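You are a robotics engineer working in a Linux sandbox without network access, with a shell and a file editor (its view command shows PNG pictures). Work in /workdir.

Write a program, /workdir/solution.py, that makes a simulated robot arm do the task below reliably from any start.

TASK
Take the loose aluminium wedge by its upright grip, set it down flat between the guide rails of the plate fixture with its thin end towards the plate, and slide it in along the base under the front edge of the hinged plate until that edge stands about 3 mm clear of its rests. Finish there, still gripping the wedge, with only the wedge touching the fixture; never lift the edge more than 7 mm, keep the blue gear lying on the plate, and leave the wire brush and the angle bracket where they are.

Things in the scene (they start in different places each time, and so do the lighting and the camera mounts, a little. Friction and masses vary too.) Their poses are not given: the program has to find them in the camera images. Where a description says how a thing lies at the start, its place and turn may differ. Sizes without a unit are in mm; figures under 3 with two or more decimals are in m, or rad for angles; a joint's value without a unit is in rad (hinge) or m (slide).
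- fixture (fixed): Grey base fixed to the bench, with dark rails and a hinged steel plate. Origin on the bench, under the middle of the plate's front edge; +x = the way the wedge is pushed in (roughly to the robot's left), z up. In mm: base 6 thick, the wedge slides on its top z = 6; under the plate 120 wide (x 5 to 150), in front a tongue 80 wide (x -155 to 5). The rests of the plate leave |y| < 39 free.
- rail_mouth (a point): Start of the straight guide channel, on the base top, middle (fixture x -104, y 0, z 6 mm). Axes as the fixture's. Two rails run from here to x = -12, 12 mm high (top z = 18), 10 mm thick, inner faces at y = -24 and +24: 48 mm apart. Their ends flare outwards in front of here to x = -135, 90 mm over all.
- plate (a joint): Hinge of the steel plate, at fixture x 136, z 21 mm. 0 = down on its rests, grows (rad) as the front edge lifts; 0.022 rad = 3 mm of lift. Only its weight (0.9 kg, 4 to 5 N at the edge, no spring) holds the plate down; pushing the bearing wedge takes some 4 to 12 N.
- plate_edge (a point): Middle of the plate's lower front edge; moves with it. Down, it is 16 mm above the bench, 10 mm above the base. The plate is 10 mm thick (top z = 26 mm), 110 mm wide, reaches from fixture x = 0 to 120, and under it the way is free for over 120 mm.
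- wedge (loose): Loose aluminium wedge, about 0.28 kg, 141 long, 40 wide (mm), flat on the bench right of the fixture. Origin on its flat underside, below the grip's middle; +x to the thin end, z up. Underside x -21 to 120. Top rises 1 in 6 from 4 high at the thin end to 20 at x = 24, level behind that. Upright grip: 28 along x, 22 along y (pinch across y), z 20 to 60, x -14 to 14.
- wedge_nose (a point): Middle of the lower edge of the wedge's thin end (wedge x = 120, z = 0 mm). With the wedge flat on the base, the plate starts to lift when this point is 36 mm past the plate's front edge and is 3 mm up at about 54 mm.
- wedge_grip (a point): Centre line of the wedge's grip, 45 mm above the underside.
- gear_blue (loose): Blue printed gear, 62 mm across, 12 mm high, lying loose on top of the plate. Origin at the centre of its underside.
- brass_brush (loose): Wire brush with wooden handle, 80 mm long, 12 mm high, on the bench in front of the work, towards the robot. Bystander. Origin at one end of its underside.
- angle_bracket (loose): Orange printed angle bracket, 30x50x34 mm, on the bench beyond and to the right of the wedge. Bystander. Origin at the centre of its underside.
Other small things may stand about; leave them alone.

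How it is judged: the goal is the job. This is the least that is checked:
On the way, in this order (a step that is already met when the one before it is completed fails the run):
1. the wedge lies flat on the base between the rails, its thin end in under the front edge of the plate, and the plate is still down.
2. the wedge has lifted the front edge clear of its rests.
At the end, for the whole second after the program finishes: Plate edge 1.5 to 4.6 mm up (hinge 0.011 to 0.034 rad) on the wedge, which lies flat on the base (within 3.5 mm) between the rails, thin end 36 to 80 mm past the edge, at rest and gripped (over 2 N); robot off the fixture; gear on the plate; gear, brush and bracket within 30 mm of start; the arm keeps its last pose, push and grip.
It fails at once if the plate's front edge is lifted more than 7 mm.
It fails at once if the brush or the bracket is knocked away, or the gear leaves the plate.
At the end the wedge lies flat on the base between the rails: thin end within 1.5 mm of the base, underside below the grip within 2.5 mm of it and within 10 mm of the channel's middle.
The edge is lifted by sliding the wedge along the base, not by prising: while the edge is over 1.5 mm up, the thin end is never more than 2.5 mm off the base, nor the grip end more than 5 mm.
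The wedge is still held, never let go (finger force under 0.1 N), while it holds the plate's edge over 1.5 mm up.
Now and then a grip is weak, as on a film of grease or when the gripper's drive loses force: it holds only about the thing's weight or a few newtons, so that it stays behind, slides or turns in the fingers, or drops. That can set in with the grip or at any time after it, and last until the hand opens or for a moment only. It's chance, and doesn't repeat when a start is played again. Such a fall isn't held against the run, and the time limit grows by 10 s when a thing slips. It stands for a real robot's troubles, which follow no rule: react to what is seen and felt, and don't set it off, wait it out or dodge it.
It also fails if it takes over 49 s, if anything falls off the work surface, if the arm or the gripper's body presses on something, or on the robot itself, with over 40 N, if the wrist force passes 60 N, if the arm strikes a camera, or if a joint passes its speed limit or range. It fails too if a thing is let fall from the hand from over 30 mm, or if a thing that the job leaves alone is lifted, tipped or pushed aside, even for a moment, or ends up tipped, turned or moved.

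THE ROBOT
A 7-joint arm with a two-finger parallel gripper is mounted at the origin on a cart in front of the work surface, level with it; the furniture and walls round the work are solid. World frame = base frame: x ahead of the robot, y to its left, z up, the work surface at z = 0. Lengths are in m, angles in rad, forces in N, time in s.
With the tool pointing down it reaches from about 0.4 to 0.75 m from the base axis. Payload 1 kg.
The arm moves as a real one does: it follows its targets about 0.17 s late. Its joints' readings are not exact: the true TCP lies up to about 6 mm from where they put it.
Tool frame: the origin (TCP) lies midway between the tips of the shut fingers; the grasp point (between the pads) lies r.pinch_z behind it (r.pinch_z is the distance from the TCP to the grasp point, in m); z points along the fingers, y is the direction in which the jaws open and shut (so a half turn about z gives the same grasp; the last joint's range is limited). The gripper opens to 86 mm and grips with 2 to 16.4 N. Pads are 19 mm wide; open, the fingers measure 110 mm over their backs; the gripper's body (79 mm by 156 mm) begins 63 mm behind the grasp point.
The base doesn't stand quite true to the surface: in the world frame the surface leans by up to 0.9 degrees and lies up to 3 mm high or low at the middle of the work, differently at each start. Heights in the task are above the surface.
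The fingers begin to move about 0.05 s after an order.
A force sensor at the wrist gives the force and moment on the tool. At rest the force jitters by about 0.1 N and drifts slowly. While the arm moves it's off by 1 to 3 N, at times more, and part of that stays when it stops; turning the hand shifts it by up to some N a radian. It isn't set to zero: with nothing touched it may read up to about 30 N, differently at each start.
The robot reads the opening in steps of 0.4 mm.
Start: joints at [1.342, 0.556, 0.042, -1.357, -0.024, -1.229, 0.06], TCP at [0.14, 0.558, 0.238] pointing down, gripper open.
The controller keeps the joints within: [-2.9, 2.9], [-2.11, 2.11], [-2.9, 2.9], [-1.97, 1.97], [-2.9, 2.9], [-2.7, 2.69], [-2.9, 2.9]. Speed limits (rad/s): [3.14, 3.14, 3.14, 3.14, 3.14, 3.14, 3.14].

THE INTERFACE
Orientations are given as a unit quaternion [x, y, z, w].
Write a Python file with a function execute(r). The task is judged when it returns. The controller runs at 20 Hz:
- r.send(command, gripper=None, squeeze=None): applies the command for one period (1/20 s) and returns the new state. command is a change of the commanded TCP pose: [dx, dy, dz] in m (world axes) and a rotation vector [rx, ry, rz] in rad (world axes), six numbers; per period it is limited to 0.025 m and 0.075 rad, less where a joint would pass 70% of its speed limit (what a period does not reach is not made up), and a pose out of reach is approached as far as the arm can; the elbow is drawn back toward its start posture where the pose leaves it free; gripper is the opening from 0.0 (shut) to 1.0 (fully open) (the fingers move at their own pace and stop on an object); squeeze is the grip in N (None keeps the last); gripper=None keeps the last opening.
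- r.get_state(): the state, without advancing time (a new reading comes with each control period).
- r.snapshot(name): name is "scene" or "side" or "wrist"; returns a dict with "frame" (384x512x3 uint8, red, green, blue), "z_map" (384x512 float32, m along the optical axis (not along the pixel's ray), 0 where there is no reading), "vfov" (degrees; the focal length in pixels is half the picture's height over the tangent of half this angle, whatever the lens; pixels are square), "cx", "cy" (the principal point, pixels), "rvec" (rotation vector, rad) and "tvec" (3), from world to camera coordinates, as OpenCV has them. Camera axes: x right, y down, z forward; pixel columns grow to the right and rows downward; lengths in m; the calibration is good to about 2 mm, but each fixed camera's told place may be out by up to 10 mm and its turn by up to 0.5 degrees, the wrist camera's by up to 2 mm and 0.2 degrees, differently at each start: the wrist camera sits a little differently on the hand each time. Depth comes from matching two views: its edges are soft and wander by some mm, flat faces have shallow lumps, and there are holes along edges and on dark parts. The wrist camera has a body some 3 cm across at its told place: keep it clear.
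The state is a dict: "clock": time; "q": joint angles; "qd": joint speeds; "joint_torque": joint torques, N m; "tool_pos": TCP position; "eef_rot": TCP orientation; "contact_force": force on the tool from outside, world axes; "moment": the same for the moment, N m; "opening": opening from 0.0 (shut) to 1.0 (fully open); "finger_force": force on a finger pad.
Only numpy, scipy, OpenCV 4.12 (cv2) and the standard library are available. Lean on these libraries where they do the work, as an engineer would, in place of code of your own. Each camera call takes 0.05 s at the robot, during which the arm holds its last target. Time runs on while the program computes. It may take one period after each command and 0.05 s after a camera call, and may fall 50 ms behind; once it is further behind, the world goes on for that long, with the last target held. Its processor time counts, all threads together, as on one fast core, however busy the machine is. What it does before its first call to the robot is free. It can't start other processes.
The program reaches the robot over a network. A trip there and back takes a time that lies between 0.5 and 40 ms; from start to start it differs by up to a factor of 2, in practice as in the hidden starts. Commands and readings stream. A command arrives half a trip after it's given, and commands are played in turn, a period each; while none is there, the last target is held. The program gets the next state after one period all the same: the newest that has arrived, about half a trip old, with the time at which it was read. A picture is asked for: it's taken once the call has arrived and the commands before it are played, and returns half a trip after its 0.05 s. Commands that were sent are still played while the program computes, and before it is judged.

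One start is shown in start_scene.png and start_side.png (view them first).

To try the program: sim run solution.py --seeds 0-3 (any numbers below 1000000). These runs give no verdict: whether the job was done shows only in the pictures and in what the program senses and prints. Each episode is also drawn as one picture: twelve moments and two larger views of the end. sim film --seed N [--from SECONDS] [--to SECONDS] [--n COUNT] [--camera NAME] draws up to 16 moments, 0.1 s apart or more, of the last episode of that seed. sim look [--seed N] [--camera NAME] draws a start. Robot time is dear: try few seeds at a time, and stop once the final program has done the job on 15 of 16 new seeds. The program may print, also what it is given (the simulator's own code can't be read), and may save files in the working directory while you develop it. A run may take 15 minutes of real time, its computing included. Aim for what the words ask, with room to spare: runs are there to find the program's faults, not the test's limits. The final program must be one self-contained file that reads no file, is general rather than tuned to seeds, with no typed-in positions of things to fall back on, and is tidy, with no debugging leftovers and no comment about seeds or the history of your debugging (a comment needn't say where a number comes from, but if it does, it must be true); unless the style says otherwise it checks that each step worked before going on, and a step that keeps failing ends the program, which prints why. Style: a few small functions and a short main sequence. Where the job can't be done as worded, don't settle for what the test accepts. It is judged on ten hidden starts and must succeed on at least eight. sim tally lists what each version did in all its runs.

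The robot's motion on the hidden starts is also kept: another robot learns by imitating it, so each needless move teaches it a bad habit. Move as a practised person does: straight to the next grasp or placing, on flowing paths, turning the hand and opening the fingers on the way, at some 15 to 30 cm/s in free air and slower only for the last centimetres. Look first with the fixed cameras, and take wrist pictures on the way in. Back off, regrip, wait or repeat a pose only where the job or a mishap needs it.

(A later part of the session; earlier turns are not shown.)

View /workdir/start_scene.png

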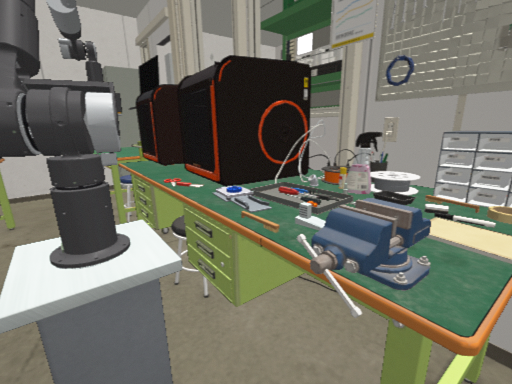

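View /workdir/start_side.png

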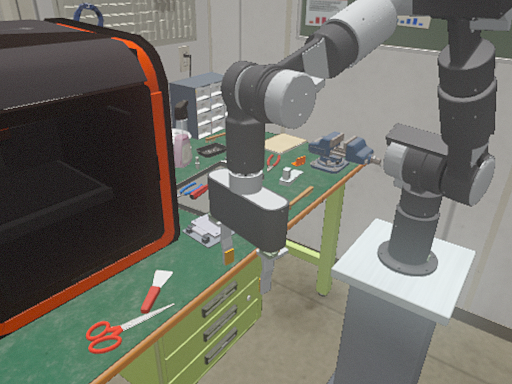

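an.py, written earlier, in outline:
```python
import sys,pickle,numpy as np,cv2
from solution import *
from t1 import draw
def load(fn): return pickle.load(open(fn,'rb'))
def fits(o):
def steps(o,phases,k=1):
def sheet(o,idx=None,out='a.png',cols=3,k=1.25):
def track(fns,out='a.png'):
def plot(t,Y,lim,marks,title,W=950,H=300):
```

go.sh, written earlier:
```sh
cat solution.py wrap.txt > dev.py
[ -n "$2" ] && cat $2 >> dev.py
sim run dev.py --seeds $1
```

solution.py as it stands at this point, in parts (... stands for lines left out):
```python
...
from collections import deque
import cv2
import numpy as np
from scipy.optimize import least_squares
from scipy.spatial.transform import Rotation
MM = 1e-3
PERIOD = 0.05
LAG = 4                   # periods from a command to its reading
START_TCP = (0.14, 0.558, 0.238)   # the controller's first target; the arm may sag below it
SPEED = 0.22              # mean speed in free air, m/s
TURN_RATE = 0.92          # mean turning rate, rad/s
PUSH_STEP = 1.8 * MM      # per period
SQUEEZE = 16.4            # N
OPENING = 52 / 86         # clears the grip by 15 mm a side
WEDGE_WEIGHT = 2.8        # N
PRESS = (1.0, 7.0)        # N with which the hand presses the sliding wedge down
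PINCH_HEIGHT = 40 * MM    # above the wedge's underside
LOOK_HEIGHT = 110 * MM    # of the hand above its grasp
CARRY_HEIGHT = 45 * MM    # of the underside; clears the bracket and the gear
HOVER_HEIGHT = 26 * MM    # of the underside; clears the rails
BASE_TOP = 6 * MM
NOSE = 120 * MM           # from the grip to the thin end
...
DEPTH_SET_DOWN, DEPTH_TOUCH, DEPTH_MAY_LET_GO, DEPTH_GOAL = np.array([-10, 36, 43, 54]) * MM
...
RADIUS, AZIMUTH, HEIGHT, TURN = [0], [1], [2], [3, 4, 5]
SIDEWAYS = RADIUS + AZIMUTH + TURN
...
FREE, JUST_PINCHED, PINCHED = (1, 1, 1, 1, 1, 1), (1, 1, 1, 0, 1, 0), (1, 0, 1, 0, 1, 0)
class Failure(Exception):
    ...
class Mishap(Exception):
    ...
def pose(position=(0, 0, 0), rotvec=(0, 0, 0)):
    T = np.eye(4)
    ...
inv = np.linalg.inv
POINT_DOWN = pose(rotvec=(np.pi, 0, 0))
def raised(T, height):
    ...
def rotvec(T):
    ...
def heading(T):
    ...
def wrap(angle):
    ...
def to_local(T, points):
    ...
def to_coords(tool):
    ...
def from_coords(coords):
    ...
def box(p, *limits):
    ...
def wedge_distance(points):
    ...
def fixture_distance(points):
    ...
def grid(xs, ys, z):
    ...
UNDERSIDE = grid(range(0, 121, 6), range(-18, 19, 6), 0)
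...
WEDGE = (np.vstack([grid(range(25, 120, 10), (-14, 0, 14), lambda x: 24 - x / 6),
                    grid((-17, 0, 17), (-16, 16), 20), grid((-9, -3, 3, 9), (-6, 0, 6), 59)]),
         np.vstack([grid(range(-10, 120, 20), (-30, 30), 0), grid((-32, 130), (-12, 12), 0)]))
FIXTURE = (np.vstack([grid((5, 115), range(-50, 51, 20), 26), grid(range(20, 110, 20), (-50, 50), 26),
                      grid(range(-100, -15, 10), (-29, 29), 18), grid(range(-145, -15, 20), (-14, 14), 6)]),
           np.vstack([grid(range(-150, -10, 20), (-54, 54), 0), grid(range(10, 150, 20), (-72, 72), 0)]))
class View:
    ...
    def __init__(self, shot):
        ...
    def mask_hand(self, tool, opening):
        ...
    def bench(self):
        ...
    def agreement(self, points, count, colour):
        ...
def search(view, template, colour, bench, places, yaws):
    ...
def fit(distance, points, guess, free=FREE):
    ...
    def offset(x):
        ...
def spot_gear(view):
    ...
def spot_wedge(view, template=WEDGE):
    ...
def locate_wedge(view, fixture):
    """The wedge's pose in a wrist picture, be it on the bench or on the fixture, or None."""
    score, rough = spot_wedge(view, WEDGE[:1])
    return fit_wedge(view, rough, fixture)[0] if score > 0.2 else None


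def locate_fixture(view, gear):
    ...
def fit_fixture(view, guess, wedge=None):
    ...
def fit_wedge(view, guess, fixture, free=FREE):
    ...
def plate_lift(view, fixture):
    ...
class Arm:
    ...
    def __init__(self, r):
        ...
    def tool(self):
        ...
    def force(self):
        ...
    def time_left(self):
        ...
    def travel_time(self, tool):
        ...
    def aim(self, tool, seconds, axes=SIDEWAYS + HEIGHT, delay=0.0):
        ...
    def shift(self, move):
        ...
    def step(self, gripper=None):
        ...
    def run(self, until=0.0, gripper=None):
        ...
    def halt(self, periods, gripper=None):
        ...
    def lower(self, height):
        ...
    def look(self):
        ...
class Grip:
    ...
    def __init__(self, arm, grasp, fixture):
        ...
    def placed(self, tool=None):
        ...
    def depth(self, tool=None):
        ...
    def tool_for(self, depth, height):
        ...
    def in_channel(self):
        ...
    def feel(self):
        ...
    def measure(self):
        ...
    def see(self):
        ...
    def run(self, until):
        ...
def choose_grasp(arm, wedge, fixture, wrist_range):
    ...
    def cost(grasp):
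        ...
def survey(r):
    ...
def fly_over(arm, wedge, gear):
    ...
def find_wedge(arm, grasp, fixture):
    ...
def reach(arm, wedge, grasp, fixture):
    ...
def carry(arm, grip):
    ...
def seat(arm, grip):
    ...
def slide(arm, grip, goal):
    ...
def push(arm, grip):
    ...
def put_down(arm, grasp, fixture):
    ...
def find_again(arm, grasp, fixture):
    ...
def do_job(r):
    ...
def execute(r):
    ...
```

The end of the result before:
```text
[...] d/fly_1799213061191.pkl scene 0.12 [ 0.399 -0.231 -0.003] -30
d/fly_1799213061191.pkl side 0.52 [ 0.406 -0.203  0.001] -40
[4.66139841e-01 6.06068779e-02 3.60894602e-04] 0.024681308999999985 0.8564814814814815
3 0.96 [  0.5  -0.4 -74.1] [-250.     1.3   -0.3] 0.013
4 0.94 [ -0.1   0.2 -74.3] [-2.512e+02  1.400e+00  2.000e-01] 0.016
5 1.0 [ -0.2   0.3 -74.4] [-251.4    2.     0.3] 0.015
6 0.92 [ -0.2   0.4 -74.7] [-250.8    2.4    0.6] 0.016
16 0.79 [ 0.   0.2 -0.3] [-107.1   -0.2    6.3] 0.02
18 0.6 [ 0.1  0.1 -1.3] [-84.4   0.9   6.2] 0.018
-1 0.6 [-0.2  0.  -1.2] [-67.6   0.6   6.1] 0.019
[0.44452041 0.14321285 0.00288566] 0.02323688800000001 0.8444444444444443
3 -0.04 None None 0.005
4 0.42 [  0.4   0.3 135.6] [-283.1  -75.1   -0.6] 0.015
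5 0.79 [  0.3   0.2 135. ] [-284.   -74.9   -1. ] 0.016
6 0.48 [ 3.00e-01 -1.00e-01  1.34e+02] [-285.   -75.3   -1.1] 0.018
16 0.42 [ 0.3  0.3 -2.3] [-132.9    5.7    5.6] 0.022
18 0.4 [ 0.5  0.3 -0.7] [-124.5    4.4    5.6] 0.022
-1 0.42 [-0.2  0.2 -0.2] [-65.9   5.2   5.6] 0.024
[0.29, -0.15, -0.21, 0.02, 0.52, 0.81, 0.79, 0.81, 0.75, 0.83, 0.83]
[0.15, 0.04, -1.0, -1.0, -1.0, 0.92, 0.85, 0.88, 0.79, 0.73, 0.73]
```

```bash
cd /workdir; sed -i 's/\[0\] if score > 0.2 else None/[0] if score > 0.3 else None/' solution.py; mkdir -p d/old; mv d/run* d/old; for s in 12 17 31 0; do bash go.sh $s; done; sim tally
cat >> an.py <<'E'
def summary(fn):
    o=load(fn); S=o['steps']; q=np.array([s[2]['q'] for s in S]); Fs=[f[2] for f in o['fits'] if f[0]=='f']; F=Fs[-1]
    W=[f for f in o['fits'] if f[0]=='w']; rel=inv(F)@W[-1][2]; w0=W[0][2]
    P=[s[2]['contact_force']-S[0][2]['contact_force'] for s in S if s[0]=='push'] or [np.zeros(3)]
    print(fn[-10:],'T%.1f'%S[-1][2]['clock'],'w0',w0[:2,3]*1000,'%.0f'%np.degrees(heading(w0)),'F',F[:2,3]*1000,'%.0f'%np.degrees(heading(F)),'q4 %.2f q7 %.2f'%(q[:,3].min(),abs(q[:,6]).max()),'end',rel[:3,3]*1000,np.degrees(rotvec(rel)),'Fz',np.percentile(np.array(P)[:,2],[0,50,100]),'drift %.2f'%(np.linalg.norm(S[-1][2]['tool_pos']-S[-4][2]['tool_pos'])*1000))
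E
python3 -c "
from an import *
import glob
f=sorted(glob.glob('d/run*'))
for x in f: summary(x)
track(f[:2]);track(f[2:4],'b.png')"
```

View /workdir/a.png

View /workdir/b.png

```text
seed 12: ran (18.38 s)
  peaks (forces smoothed over 0.04 s; joint_speed as a share of its limit): {'wrist_N': 18.12, 'joint_speed': 0.22}
  printed:
    Gripping afresh: the wedge has slipped in the fingers.
    Gripping afresh: the wedge has slipped in the fingers.
    Stopped: the wedge bears the plate 0.7 mm up but is not as it should be; keeping hold of it.
    d/run_1799213916175.pkl
seed 12 drawn, picture: /workdir/pics/film_9_12.png
1 run
seed 17: ran (14.17 s)
  peaks (forces smoothed over 0.04 s; joint_speed as a share of its limit): {'wrist_N': 12.35, 'joint_speed': 0.45}
  printed:
    Done: the plate's edge is 2.5 mm up.
    d/run_1799213930969.pkl
seed 17 drawn, picture: /workdir/pics/film_10_17.png
1 run
seed 31: ran (13.98 s)
  peaks (forces smoothed over 0.04 s; joint_speed as a share of its limit): {'wrist_N': 14.87, 'joint_speed': 0.22}
  printed:
    Stopped: the wedge bears the plate 1.3 mm up but is not as it should be; keeping hold of it.
    d/run_1799213945842.pkl
seed 31 drawn, picture: /workdir/pics/film_11_31.png
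1 run
seed 0: ran (19.84 s, 0.06 s of it while the program computed)
  peaks (forces smoothed over 0.04 s; joint_speed as a share of its limit): {'wrist_N': 10.78, 'joint_speed': 0.29}
  printed:
    Gripping afresh: the wedge has slipped in the fingers.
    Gripping afresh: the wedge has stayed behind in the push.
    Done: the plate's edge is 3.4 mm up.
    d/run_1799213968133.pkl
seed 0 drawn, picture: /workdir/pics/film_12_0.png
1 run
version 1, cap.py: 4 runs, on seeds 0-3; peak wrist force 1 N, highest fall 0 mm, largest shift of a thing to be left alone 0 mm
version 2, cap2.py: 2 runs, on seeds 12,25; peak wrist force 2 N, highest fall 0 mm, largest shift of a thing to be left alone 0 mm
version 3, dev.py: 2 runs, on seeds 10,27; peak wrist force 14 N, highest fall 0 mm, largest shift of a thing to be left alone 2 mm
version 4, dev.py: 4 runs, on seeds 0,12,17,31; peak wrist force 18 N, highest fall 0 mm, largest shift of a thing to be left alone 2 mm
The program as it stands hasn't run.
916175.pkl T16.9 w0 [ 402.08 -169.75] 74 F [468.47 208.13] 83 q4 -1.94 q7 1.93 end [-76.83  -1.24   5.52] [-0.11 -0.05 -0.02] Fz [-0.76  8.65 17.79] drift 0.55
930969.pkl T12.7 w0 [ 532.88 -296.45] 150 F [453.28  59.24] 87 q4 -1.85 q7 1.26 end [-69.16  -2.11   6.05] [-0.27  0.09  0.07] Fz [ 1.63  6.62 12.4 ] drift 0.02
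945842.pkl T12.5 w0 [ 511.98 -314.44] 87 F [485.44  22.39] 89 q4 -1.85 q7 2.08 end [-69.87  -0.73   4.88] [ 0.05 -0.44 -0.01] Fz [-3.48  8.89 14.6 ] drift 0.01
968133.pkl T18.3 w0 [ 421.64 -133.67] 8 F [452.16 131.91] 80 q4 -1.96 q7 1.60 end [-64.84   0.45   6.45] [-0.02  0.21  0.18] Fz [-4.23  8.52 10.26] drift 0.50
```

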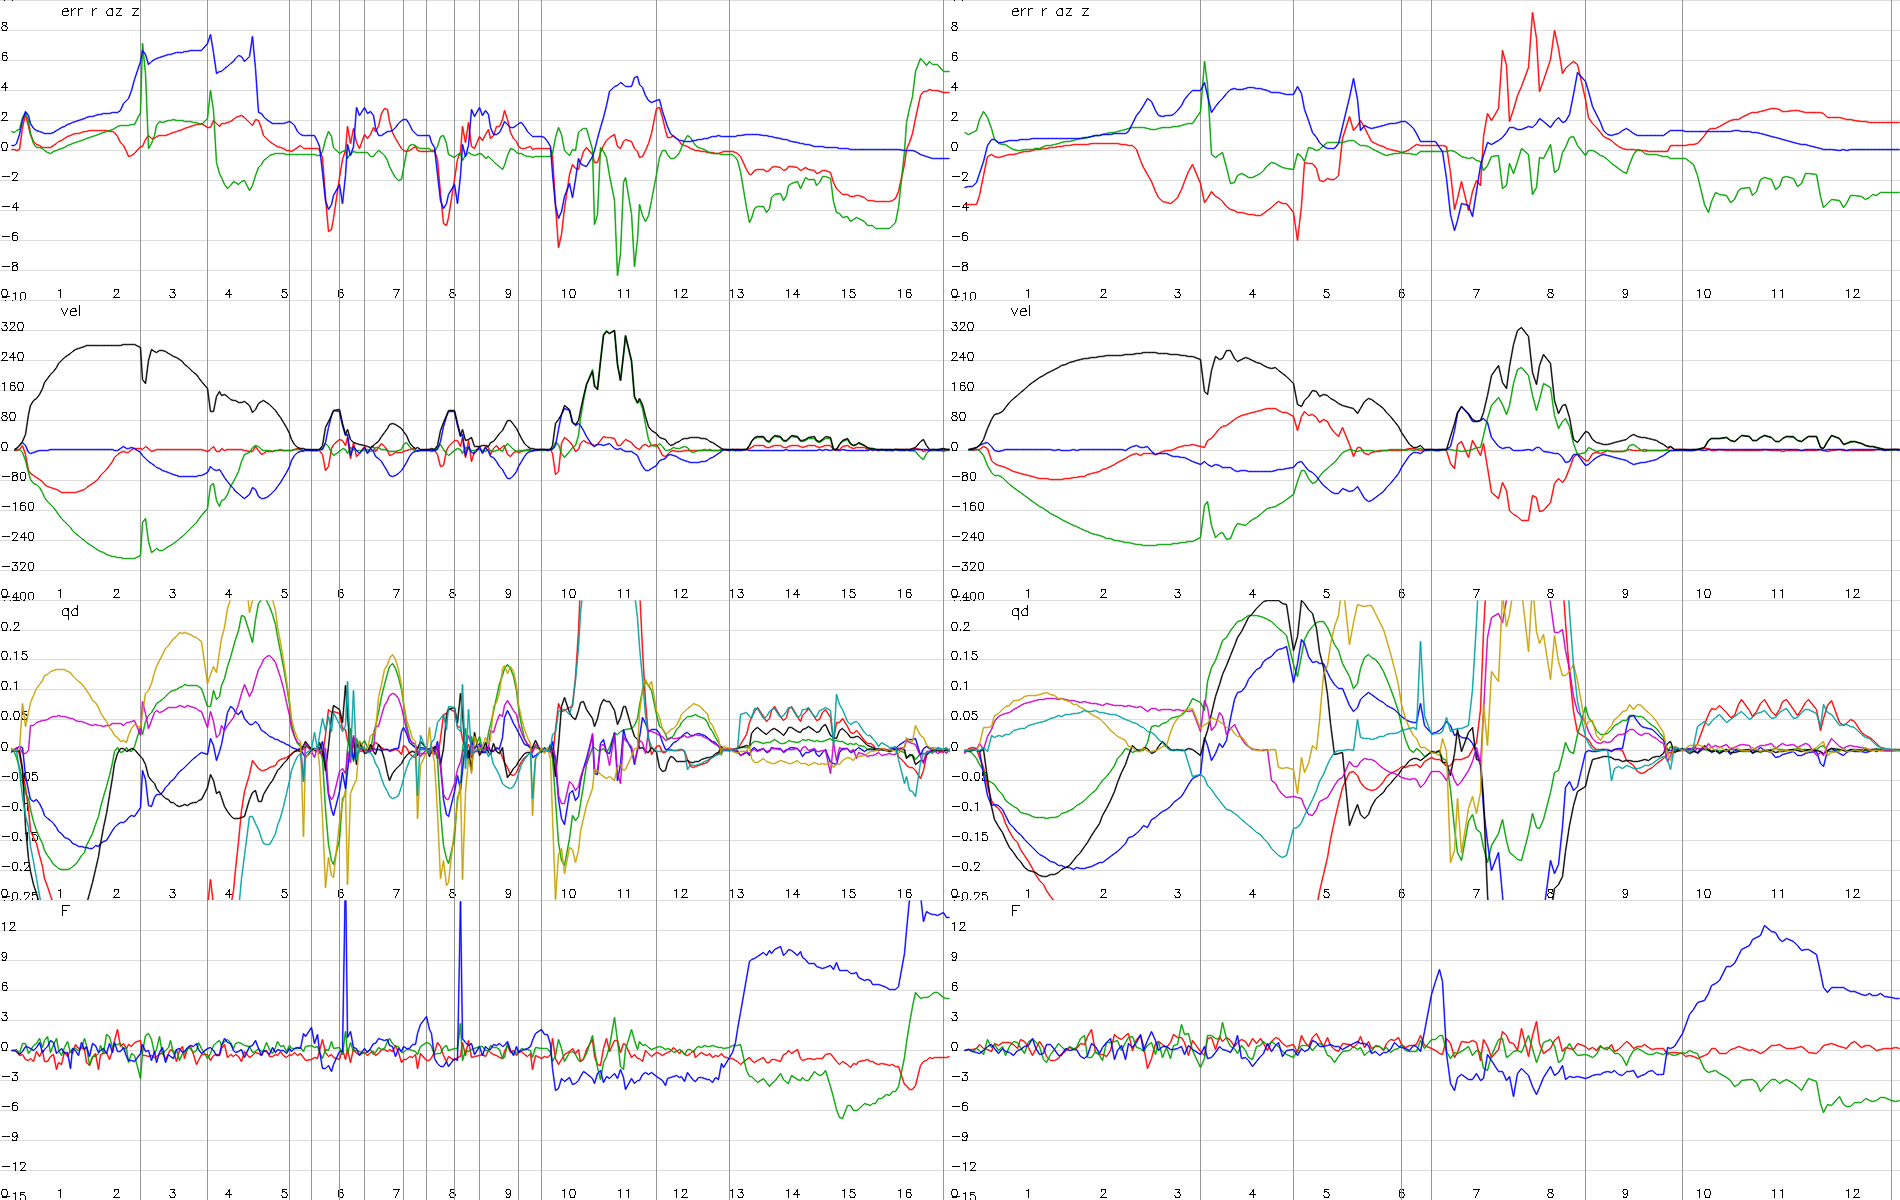

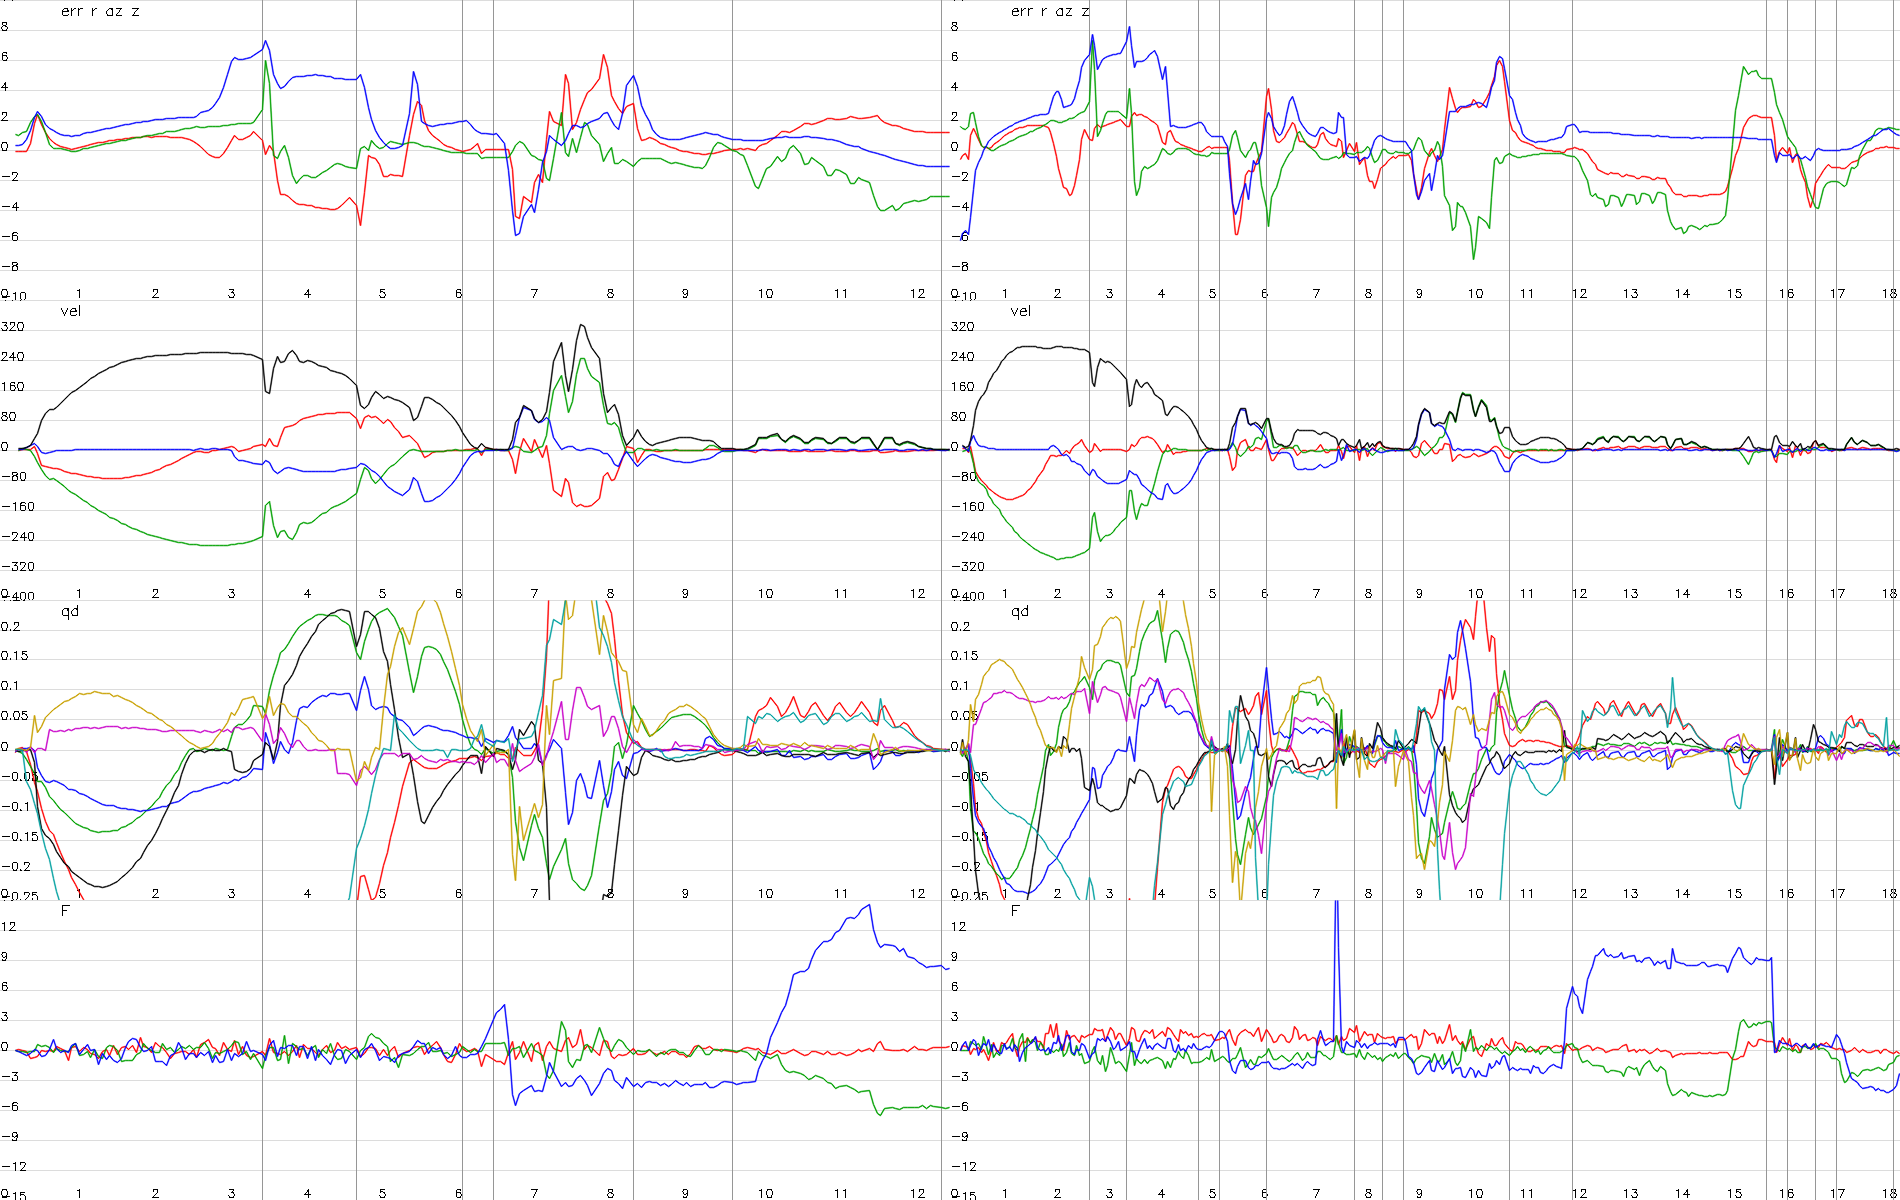

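```bash
cd /workdir; python3 -c "
from an import *
import glob
f=sorted(glob.glob('d/run*'))
o=load(f[0]); fits(o); sheet(o,range(2,14),cols=4,k=1)
for ph,c,s in o['steps'][100:135]: print(ph,round(s['clock'],2),s['tool_pos']*1000,s['contact_force'],s['moment'],round(s['opening']*86,1),round(s['finger_force'],1))
o=load(f[3]); fits(o); sheet(o,range(3,11),'b.png',cols=4,k=1)
for x in f[1:3]:
  o=load(x); F=[g[2] for g in o['fits'] if g[0]=='f'][-1]; print(x)
  for k,i,W,*_ in [g for g in o['fits'] if g[0]=='w'][-11:]:
    v=View(o['pics'][i][1]); s=o['pics'][i][2]; v.mask_hand(v.camera@inv(inv(pose(o['pics'][2][2]['tool_pos'],Rotation.from_quat(o['pics'][2][2]['eef_rot']).as_rotvec()))@View(o['pics'][2][1]).camera),s['opening'])
    G=fit_fixture(v,F,W); d=inv(F)@G; print(d[:3,3]*1000,np.degrees(rotvec(d)),(inv(G)@W)[:3,3]*1000,plate_lift(v,F))
"
```

View /workdir/a.png

View /workdir/b.png

```text
f 3 2.45 [ 2.   -0.46  0.07] [ 0.07 -0.13  0.03] 0
w 4 3.66 [-383.16   19.64   -0.55] [ 0.18  0.01 -8.68] 969
w 5 4.41 [-384.43   20.12   -0.49] [ 0.14  0.01 -8.56] 1724
w 6 5.51 [-383.98   19.49   -0.46] [ 0.14  0.17 -8.54] 3827
w 7 6.01 [-383.52   23.91   26.61] [ 1.46  9.25 -8.59] 2542
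w 8 6.46 [-383.12   19.19   -0.43] [-0.01  0.19 -8.38] 2929
w 9 7.56 [-383.08   18.51   -0.48] [ 0.    0.17 -8.32] 3825
w 10 8.06 [-382.86   22.85   26.53] [ 1.27  9.25 -8.45] 2548
w 11 8.51 [-382.34   19.     -0.48] [ 0.23  0.16 -8.43] 2912
w 12 9.62 [-382.49   18.06   -0.42] [ 0.22  0.18 -8.41] 3849
w 13 10.12 [-380.83   21.78   13.23] [ 0.74 -0.   -8.57] 4022
w 14 10.52 [-361.84   10.09   41.84] [ 0.17  0.23 -7.85] 3963
w 15 10.92 [-268.09  -10.39   47.69] [-0.24 -0.07 -4.68] 3947
w 16 11.22 [-187.48  -10.66   48.6 ] [-0.29 -0.18 -1.96] 3942
f 16 11.22 [-0.94  0.03 -0.26] [-0.06  0.07  0.41] 0
w 17 11.67 [-132.53   -2.9    36.06] [-0.24 -0.01  0.21] 3979
f 17 11.67 [ 0.  0. -0.] [0. 0. 0.] 0
w 18 12.97 [-130.12    0.41    5.49] [ 0.01 -0.05 -0.02] 4017
w 19 13.27 [-130.12    0.37    5.5 ] [ 0.02 -0.04 -0.05] 3983
w 20 13.57 [-124.36    0.17    5.45] [-0.06 -0.07 -0.18] 4017
w 21 13.88 [-114.88    0.09    5.47] [-0.05 -0.07 -0.12] 3752
w 22 14.18 [-105.13    0.29    5.44] [-0.01 -0.11 -0.06] 3406
w 23 14.47 [-95.99   0.53   5.5 ] [ 0.02 -0.06 -0.06] 3104
w 24 14.78 [-86.86   0.67   5.51] [ 0.04 -0.07 -0.08] 2804
w 25 15.07 [-81.18   0.99   5.44] [ 0.11 -0.16 -0.33] 2640
w 26 15.38 [-74.91   0.99   5.57] [ 0.11 -0.01 -0.42] 2427
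w 27 15.78 [-72.68   1.     5.48] [ 0.11 -0.16 -0.49] 2369
w 28 16.08 [-72.65   1.     5.52] [ 0.12 -0.12 -0.47] 2370
w 29 16.38 [-72.9    0.41   5.53] [ 0.12 -0.05 -0.06] 2352
w 30 16.78 [-76.83  -1.24   5.52] [-0.11 -0.05 -0.02] 2481
__init__ 5.36 [ 401.22 -171.11   32.16] [ 4.51 16.   -3.85] [-0.78  0.09 -0.59] 32.1 0.0
__init__ 5.41 [ 401.03 -171.05   32.06] [ 4.08 15.65 -2.4 ] [-0.8   0.35 -0.6 ] 23.1 1.0
__init__ 5.46 [ 401.06 -171.04   32.05] [ 3.79 16.12 -2.69] [-0.79  0.06 -0.57] 22.0 16.4
carry 5.56 [ 401.04 -171.04   32.04] [ 3.86 16.23 -1.77] [-0.72  0.14 -0.57] 22.0 16.4
carry 5.61 [ 401.03 -171.06   32.04] [ 4.06 16.03 -3.35] [-0.72  0.1  -0.53] 22.0 16.4
carry 5.66 [ 401.03 -171.07   31.99] [ 3.96 16.18 -2.53] [-0.74  0.12 -0.57] 22.0 14.7
carry 5.71 [ 401.   -171.05   32.  ] [ 4.75 15.57 -4.09] [-0.85 -0.   -0.57] 22.0 14.6
carry 5.76 [ 400.6  -170.62   32.07] [ 5.85 14.97 -5.89] [-0.92 -0.14 -0.61] 22.0 14.5
carry 5.81 [ 398.4  -168.84   33.02] [ 4.56 15.82 -5.89] [-0.83  0.   -0.59] 22.0 14.5
carry 5.86 [ 396.52 -167.53   36.03] [ 4.19 15.7  -5.6 ] [-0.76  0.12 -0.58] 22.0 14.5
carry 5.91 [ 396.54 -167.86   40.58] [ 4.35 16.63 -6.18] [-0.75  0.14 -0.57] 22.0 14.5
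carry 5.96 [ 396.96 -168.79   45.78] [ 4.06 15.95 -5.49] [-0.78  0.17 -0.57] 22.0 14.5
put_down 6.06 [ 399.28 -170.21   56.11] [ 3.93 16.   -4.22] [-0.78  0.15 -0.58] 22.0 14.5
put_down 6.11 [ 400.46 -170.54   59.39] [ 4.93 15.29 -4.22] [-0.78  0.12 -0.58] 21.7 14.5
put_down 6.16 [ 401.03 -170.75   61.31] [ 3.94 17.64 14.06] [-0.69 -0.26 -0.58] 18.8 18.2
put_down 6.21 [ 402.32 -171.86   63.38] [ 4.91 15.44 -2.77] [-0.86  0.   -0.57] 6.5 0.0
put_down 6.26 [ 401.41 -171.12   62.58] [ 3.61 16.54 -2.21] [-0.84  0.05 -0.58] 10.5 1.1
put_down 6.31 [ 402.34 -171.37   63.03] [ 5.02 15.64 -3.75] [-0.77  0.05 -0.58] 17.7 0.0
put_down 6.36 [ 401.49 -171.08   62.92] [ 4.53 15.71 -3.89] [-0.78  0.14 -0.58] 26.3 0.0
put_down 6.41 [ 401.1  -170.92   62.39] [ 4.42 15.59 -4.64] [-0.77  0.15 -0.59] 35.4 0.0
reach 6.51 [ 401.94 -171.29   62.94] [ 4.59 15.42 -3.88] [-0.78  0.1  -0.58] 49.4 0.0
reach 6.56 [ 401.69 -171.18   62.51] [ 4.27 15.67 -4.31] [-0.76  0.1  -0.58] 50.9 0.0
reach 6.61 [ 401.85 -171.48   62.65] [ 4.58 15.8  -3.85] [-0.78  0.12 -0.59] 51.6 0.0
reach 6.66 [ 402.29 -171.67   62.41] [ 4.71 15.35 -3.43] [-0.78  0.08 -0.59] 52.0 0.0
reach 6.71 [ 402.22 -171.27   61.6 ] [ 4.26 15.52 -3.35] [-0.76  0.12 -0.59] 52.0 0.0
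reach 6.76 [ 402.67 -171.16   60.51] [ 4.53 16.   -2.89] [-0.76  0.13 -0.59] 52.0 0.0
reach 6.81 [ 403.53 -171.42   58.92] [ 4.84 15.82 -2.95] [-0.78  0.1  -0.6 ] 52.0 0.0
reach 6.86 [ 403.94 -171.58   56.69] [ 4.87 15.95 -3.1 ] [-0.78  0.1  -0.6 ] 52.0 0.0
reach 6.91 [ 403.88 -171.65   53.81] [ 4.7  16.61 -2.97] [-0.78  0.08 -0.6 ] 52.0 0.0
reach 6.96 [ 403.11 -171.52   50.44] [ 4.93 16.97 -3.63] [-0.78  0.12 -0.6 ] 52.0 0.0
reach 7.01 [ 402.42 -171.48   46.94] [ 4.72 16.4  -3.7 ] [-0.77  0.12 -0.6 ] 52.0 0.0
reach 7.06 [ 402.01 -171.47   43.56] [ 5.26 16.13 -4.65] [-0.78  0.11 -0.6 ] 52.0 0.0
reach 7.11 [ 401.68 -171.46   40.45] [ 4.63 16.14 -3.93] [-0.77  0.1  -0.59] 52.0 0.0
reach 7.16 [ 401.45 -171.25   37.67] [ 3.62 15.49 -4.15] [-0.79  0.09 -0.58] 52.0 0.0
__init__ 7.21 [ 401.62 -170.49   35.36] [ 3.85 15.56 -3.67] [-0.79  0.1  -0.59] 52.0 0.0
f 3 2.65 [ 0.93  1.24 -0.7 ] [-0.   -0.24  0.06] 0
w 4 3.36 [-266.85  -16.15   -1.23] [  0.4   -0.25 -71.87] 1220
w 5 4.06 [-266.84  -15.27   -0.81] [ -0.1    0.1  -72.55] 1876
w 6 5.16 [-267.82  -15.23   -0.35] [ -0.08   0.11 -72.55] 4132
w 7 5.66 [-266.78  -10.16   13.17] [  0.83   0.63 -72.52] 4030
w 8 6.06 [-263.46  -11.07   39.84] [  4.49   7.15 -68.22] 3341
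w 9 7.76 [-245.95  -17.83   -0.29] [  0.23  -0.01 -60.83] 4397
w 10 8.71 [-246.66  -18.43   -0.31] [  0.26  -0.05 -60.89] 4165
w 11 9.21 [-246.3   -17.51   14.79] [  0.63   0.12 -60.81] 4066
w 12 9.61 [-239.76  -19.8    43.9 ] [ -0.05   0.16 -55.69] 3993
w 13 10.01 [-194.32  -16.69   46.63] [ -0.14  -0.06 -33.07] 3973
w 14 10.32 [-157.29   -9.29   46.57] [ -0.23  -0.05 -13.78] 4001
f 14 10.32 [ 0.31  1.31 -0.24] [0.09 0.05 0.61] 0
w 15 10.77 [-128.87   -4.13   37.53] [-0.55 -0.19  0.05] 4047
f 15 10.77 [ 0.  0. -0.] [0. 0. 0.] 0
w 16 11.97 [-130.74    0.18    5.87] [ 0.01 -0.03 -0.04] 4070
w 17 12.27 [-130.27    0.      5.93] [-0.07  0.03  0.1 ] 4104
w 18 12.57 [-124.24    0.85    5.94] [-0.1  -0.01  0.02] 4042
w 19 12.87 [-115.33    1.07    6.  ] [-0.06  0.04  0.01] 3758
w 20 13.17 [-106.39    1.14    5.94] [-0.05 -0.06  0.01] 3467
w 21 13.47 [-97.35   1.2    5.93] [-0.04 -0.03  0.01] 3160
w 22 13.77 [-88.34   1.22   5.95] [-0.03 -0.06  0.01] 2889
w 23 14.07 [-81.79   1.56   5.99] [ 0.02  0.01 -0.15] 2698
w 24 14.38 [-75.26   1.56   5.97] [ 0.03  0.01 -0.11] 2478
w 25 14.78 [-71.75   1.54   5.98] [ 0.03  0.03 -0.09] 2356
w 26 15.07 [-71.85   1.54   5.99] [ 0.02 -0.04 -0.06] 2344
w 27 15.38 [-73.02   0.42   6.03] [0.   0.05 0.49] 2381
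w 28 15.72 [-78.39  -0.5    5.92] [-0.1  -0.07  0.33] 2600
w 29 16.12 [-78.61  -0.27   5.99] [0.03 0.02 0.41] 3016
w 30 17.07 [-78.69  -0.68   5.98] [0.15 0.03 0.22] 2626
w 31 17.38 [-77.73  -0.62   5.95] [0.13 0.01 0.19] 2607
w 32 17.68 [-70.41   0.05   6.21] [0.06 0.1  0.33] 2395
w 33 18.18 [-64.84   0.45   6.45] [-0.02  0.21  0.18] 2168
d/run_1799213930969.pkl
[ 0.01 -0.08  0.08] [ 0.01 -0.04  0.  ] [-130.24   -7.24   37.01] None
[-0.26  0.25 -0.02] [-0.01  0.07 -0.09] [-130.61   -0.67    5.63] None
[ 0.02 -0.44 -0.1 ] [ 0.02  0.11 -0.29] [-130.88   -0.47    5.6 ] None
[0.   0.74 0.22] [-0.01 -0.02  0.18] [-124.46   -1.77    5.64] None
[-0.23 -0.26  0.15] [-0.    0.   -0.12] [-115.06   -2.14    5.71] None
[-0.21 -0.1   0.36] [ 0.01 -0.08 -0.31] [-105.3    -3.21    5.69] None
[-0.01  0.34  0.29] [ 0.01 -0.06 -0.09] [-96.37  -3.21   5.7 ] None
[ 0.08 -0.05  0.33] [-0.03 -0.05 -0.14] [-87.1   -2.83   5.68] None
[ 0.06 -0.03  0.34] [ 0.   -0.06 -0.34] [-79.6   -2.82   5.73] None
[-0.13  0.82  0.38] [-0.01 -0.07  0.31] [-72.65  -2.65   5.69] None
[-0.03  0.18  0.41] [-0.03 -0.08 -0.  ] [-69.12  -2.3    5.74] None
d/run_1799213945842.pkl
[ 0.02 -0.16  0.  ] [ 0.06  0.   -0.07] [-130.45   -3.04   36.4 ] None
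[-0.6   0.39 -0.22] [ 0.03 -0.04 -0.11] [-129.17   -0.06    5.65] None
[-0.73  0.86 -0.22] [ 0.04 -0.04  0.36] [-129.08    0.65    5.38] None
[ 0.14  0.84 -0.28] [0.06 0.   0.38] [-121.67   -0.18    5.16] None
[ 0.42  0.57 -0.36] [0.03 0.06 0.05] [-111.56   -1.8     5.07] -0.0008654532475293475
[ 0.4   0.8  -0.41] [0.06 0.1  0.26] [-103.18   -1.95    4.96] -0.0008398623027864999
[ 0.65  1.21 -0.4 ] [-0.01  0.11  0.55] [-95.65  -2.06   5.1 ] -0.0008519048637131932
[ 0.66  1.19 -0.41] [0.04 0.12 0.62] [-87.09  -2.01   5.14] -0.0007841532176126399
[ 0.95  0.81 -0.21] [ 0.05 -0.01  0.48] [-80.73  -1.42   5.05] -0.0003893881822329142
[1.21 1.24 0.36] [ 0.07 -0.38  0.75] [-73.93  -1.16   4.91] 0.0008111324517048542
[0.41 0.45 0.57] [ 0.08 -0.53 -0.03] [-70.23  -1.21   4.96] 0.0013229890703589202
```

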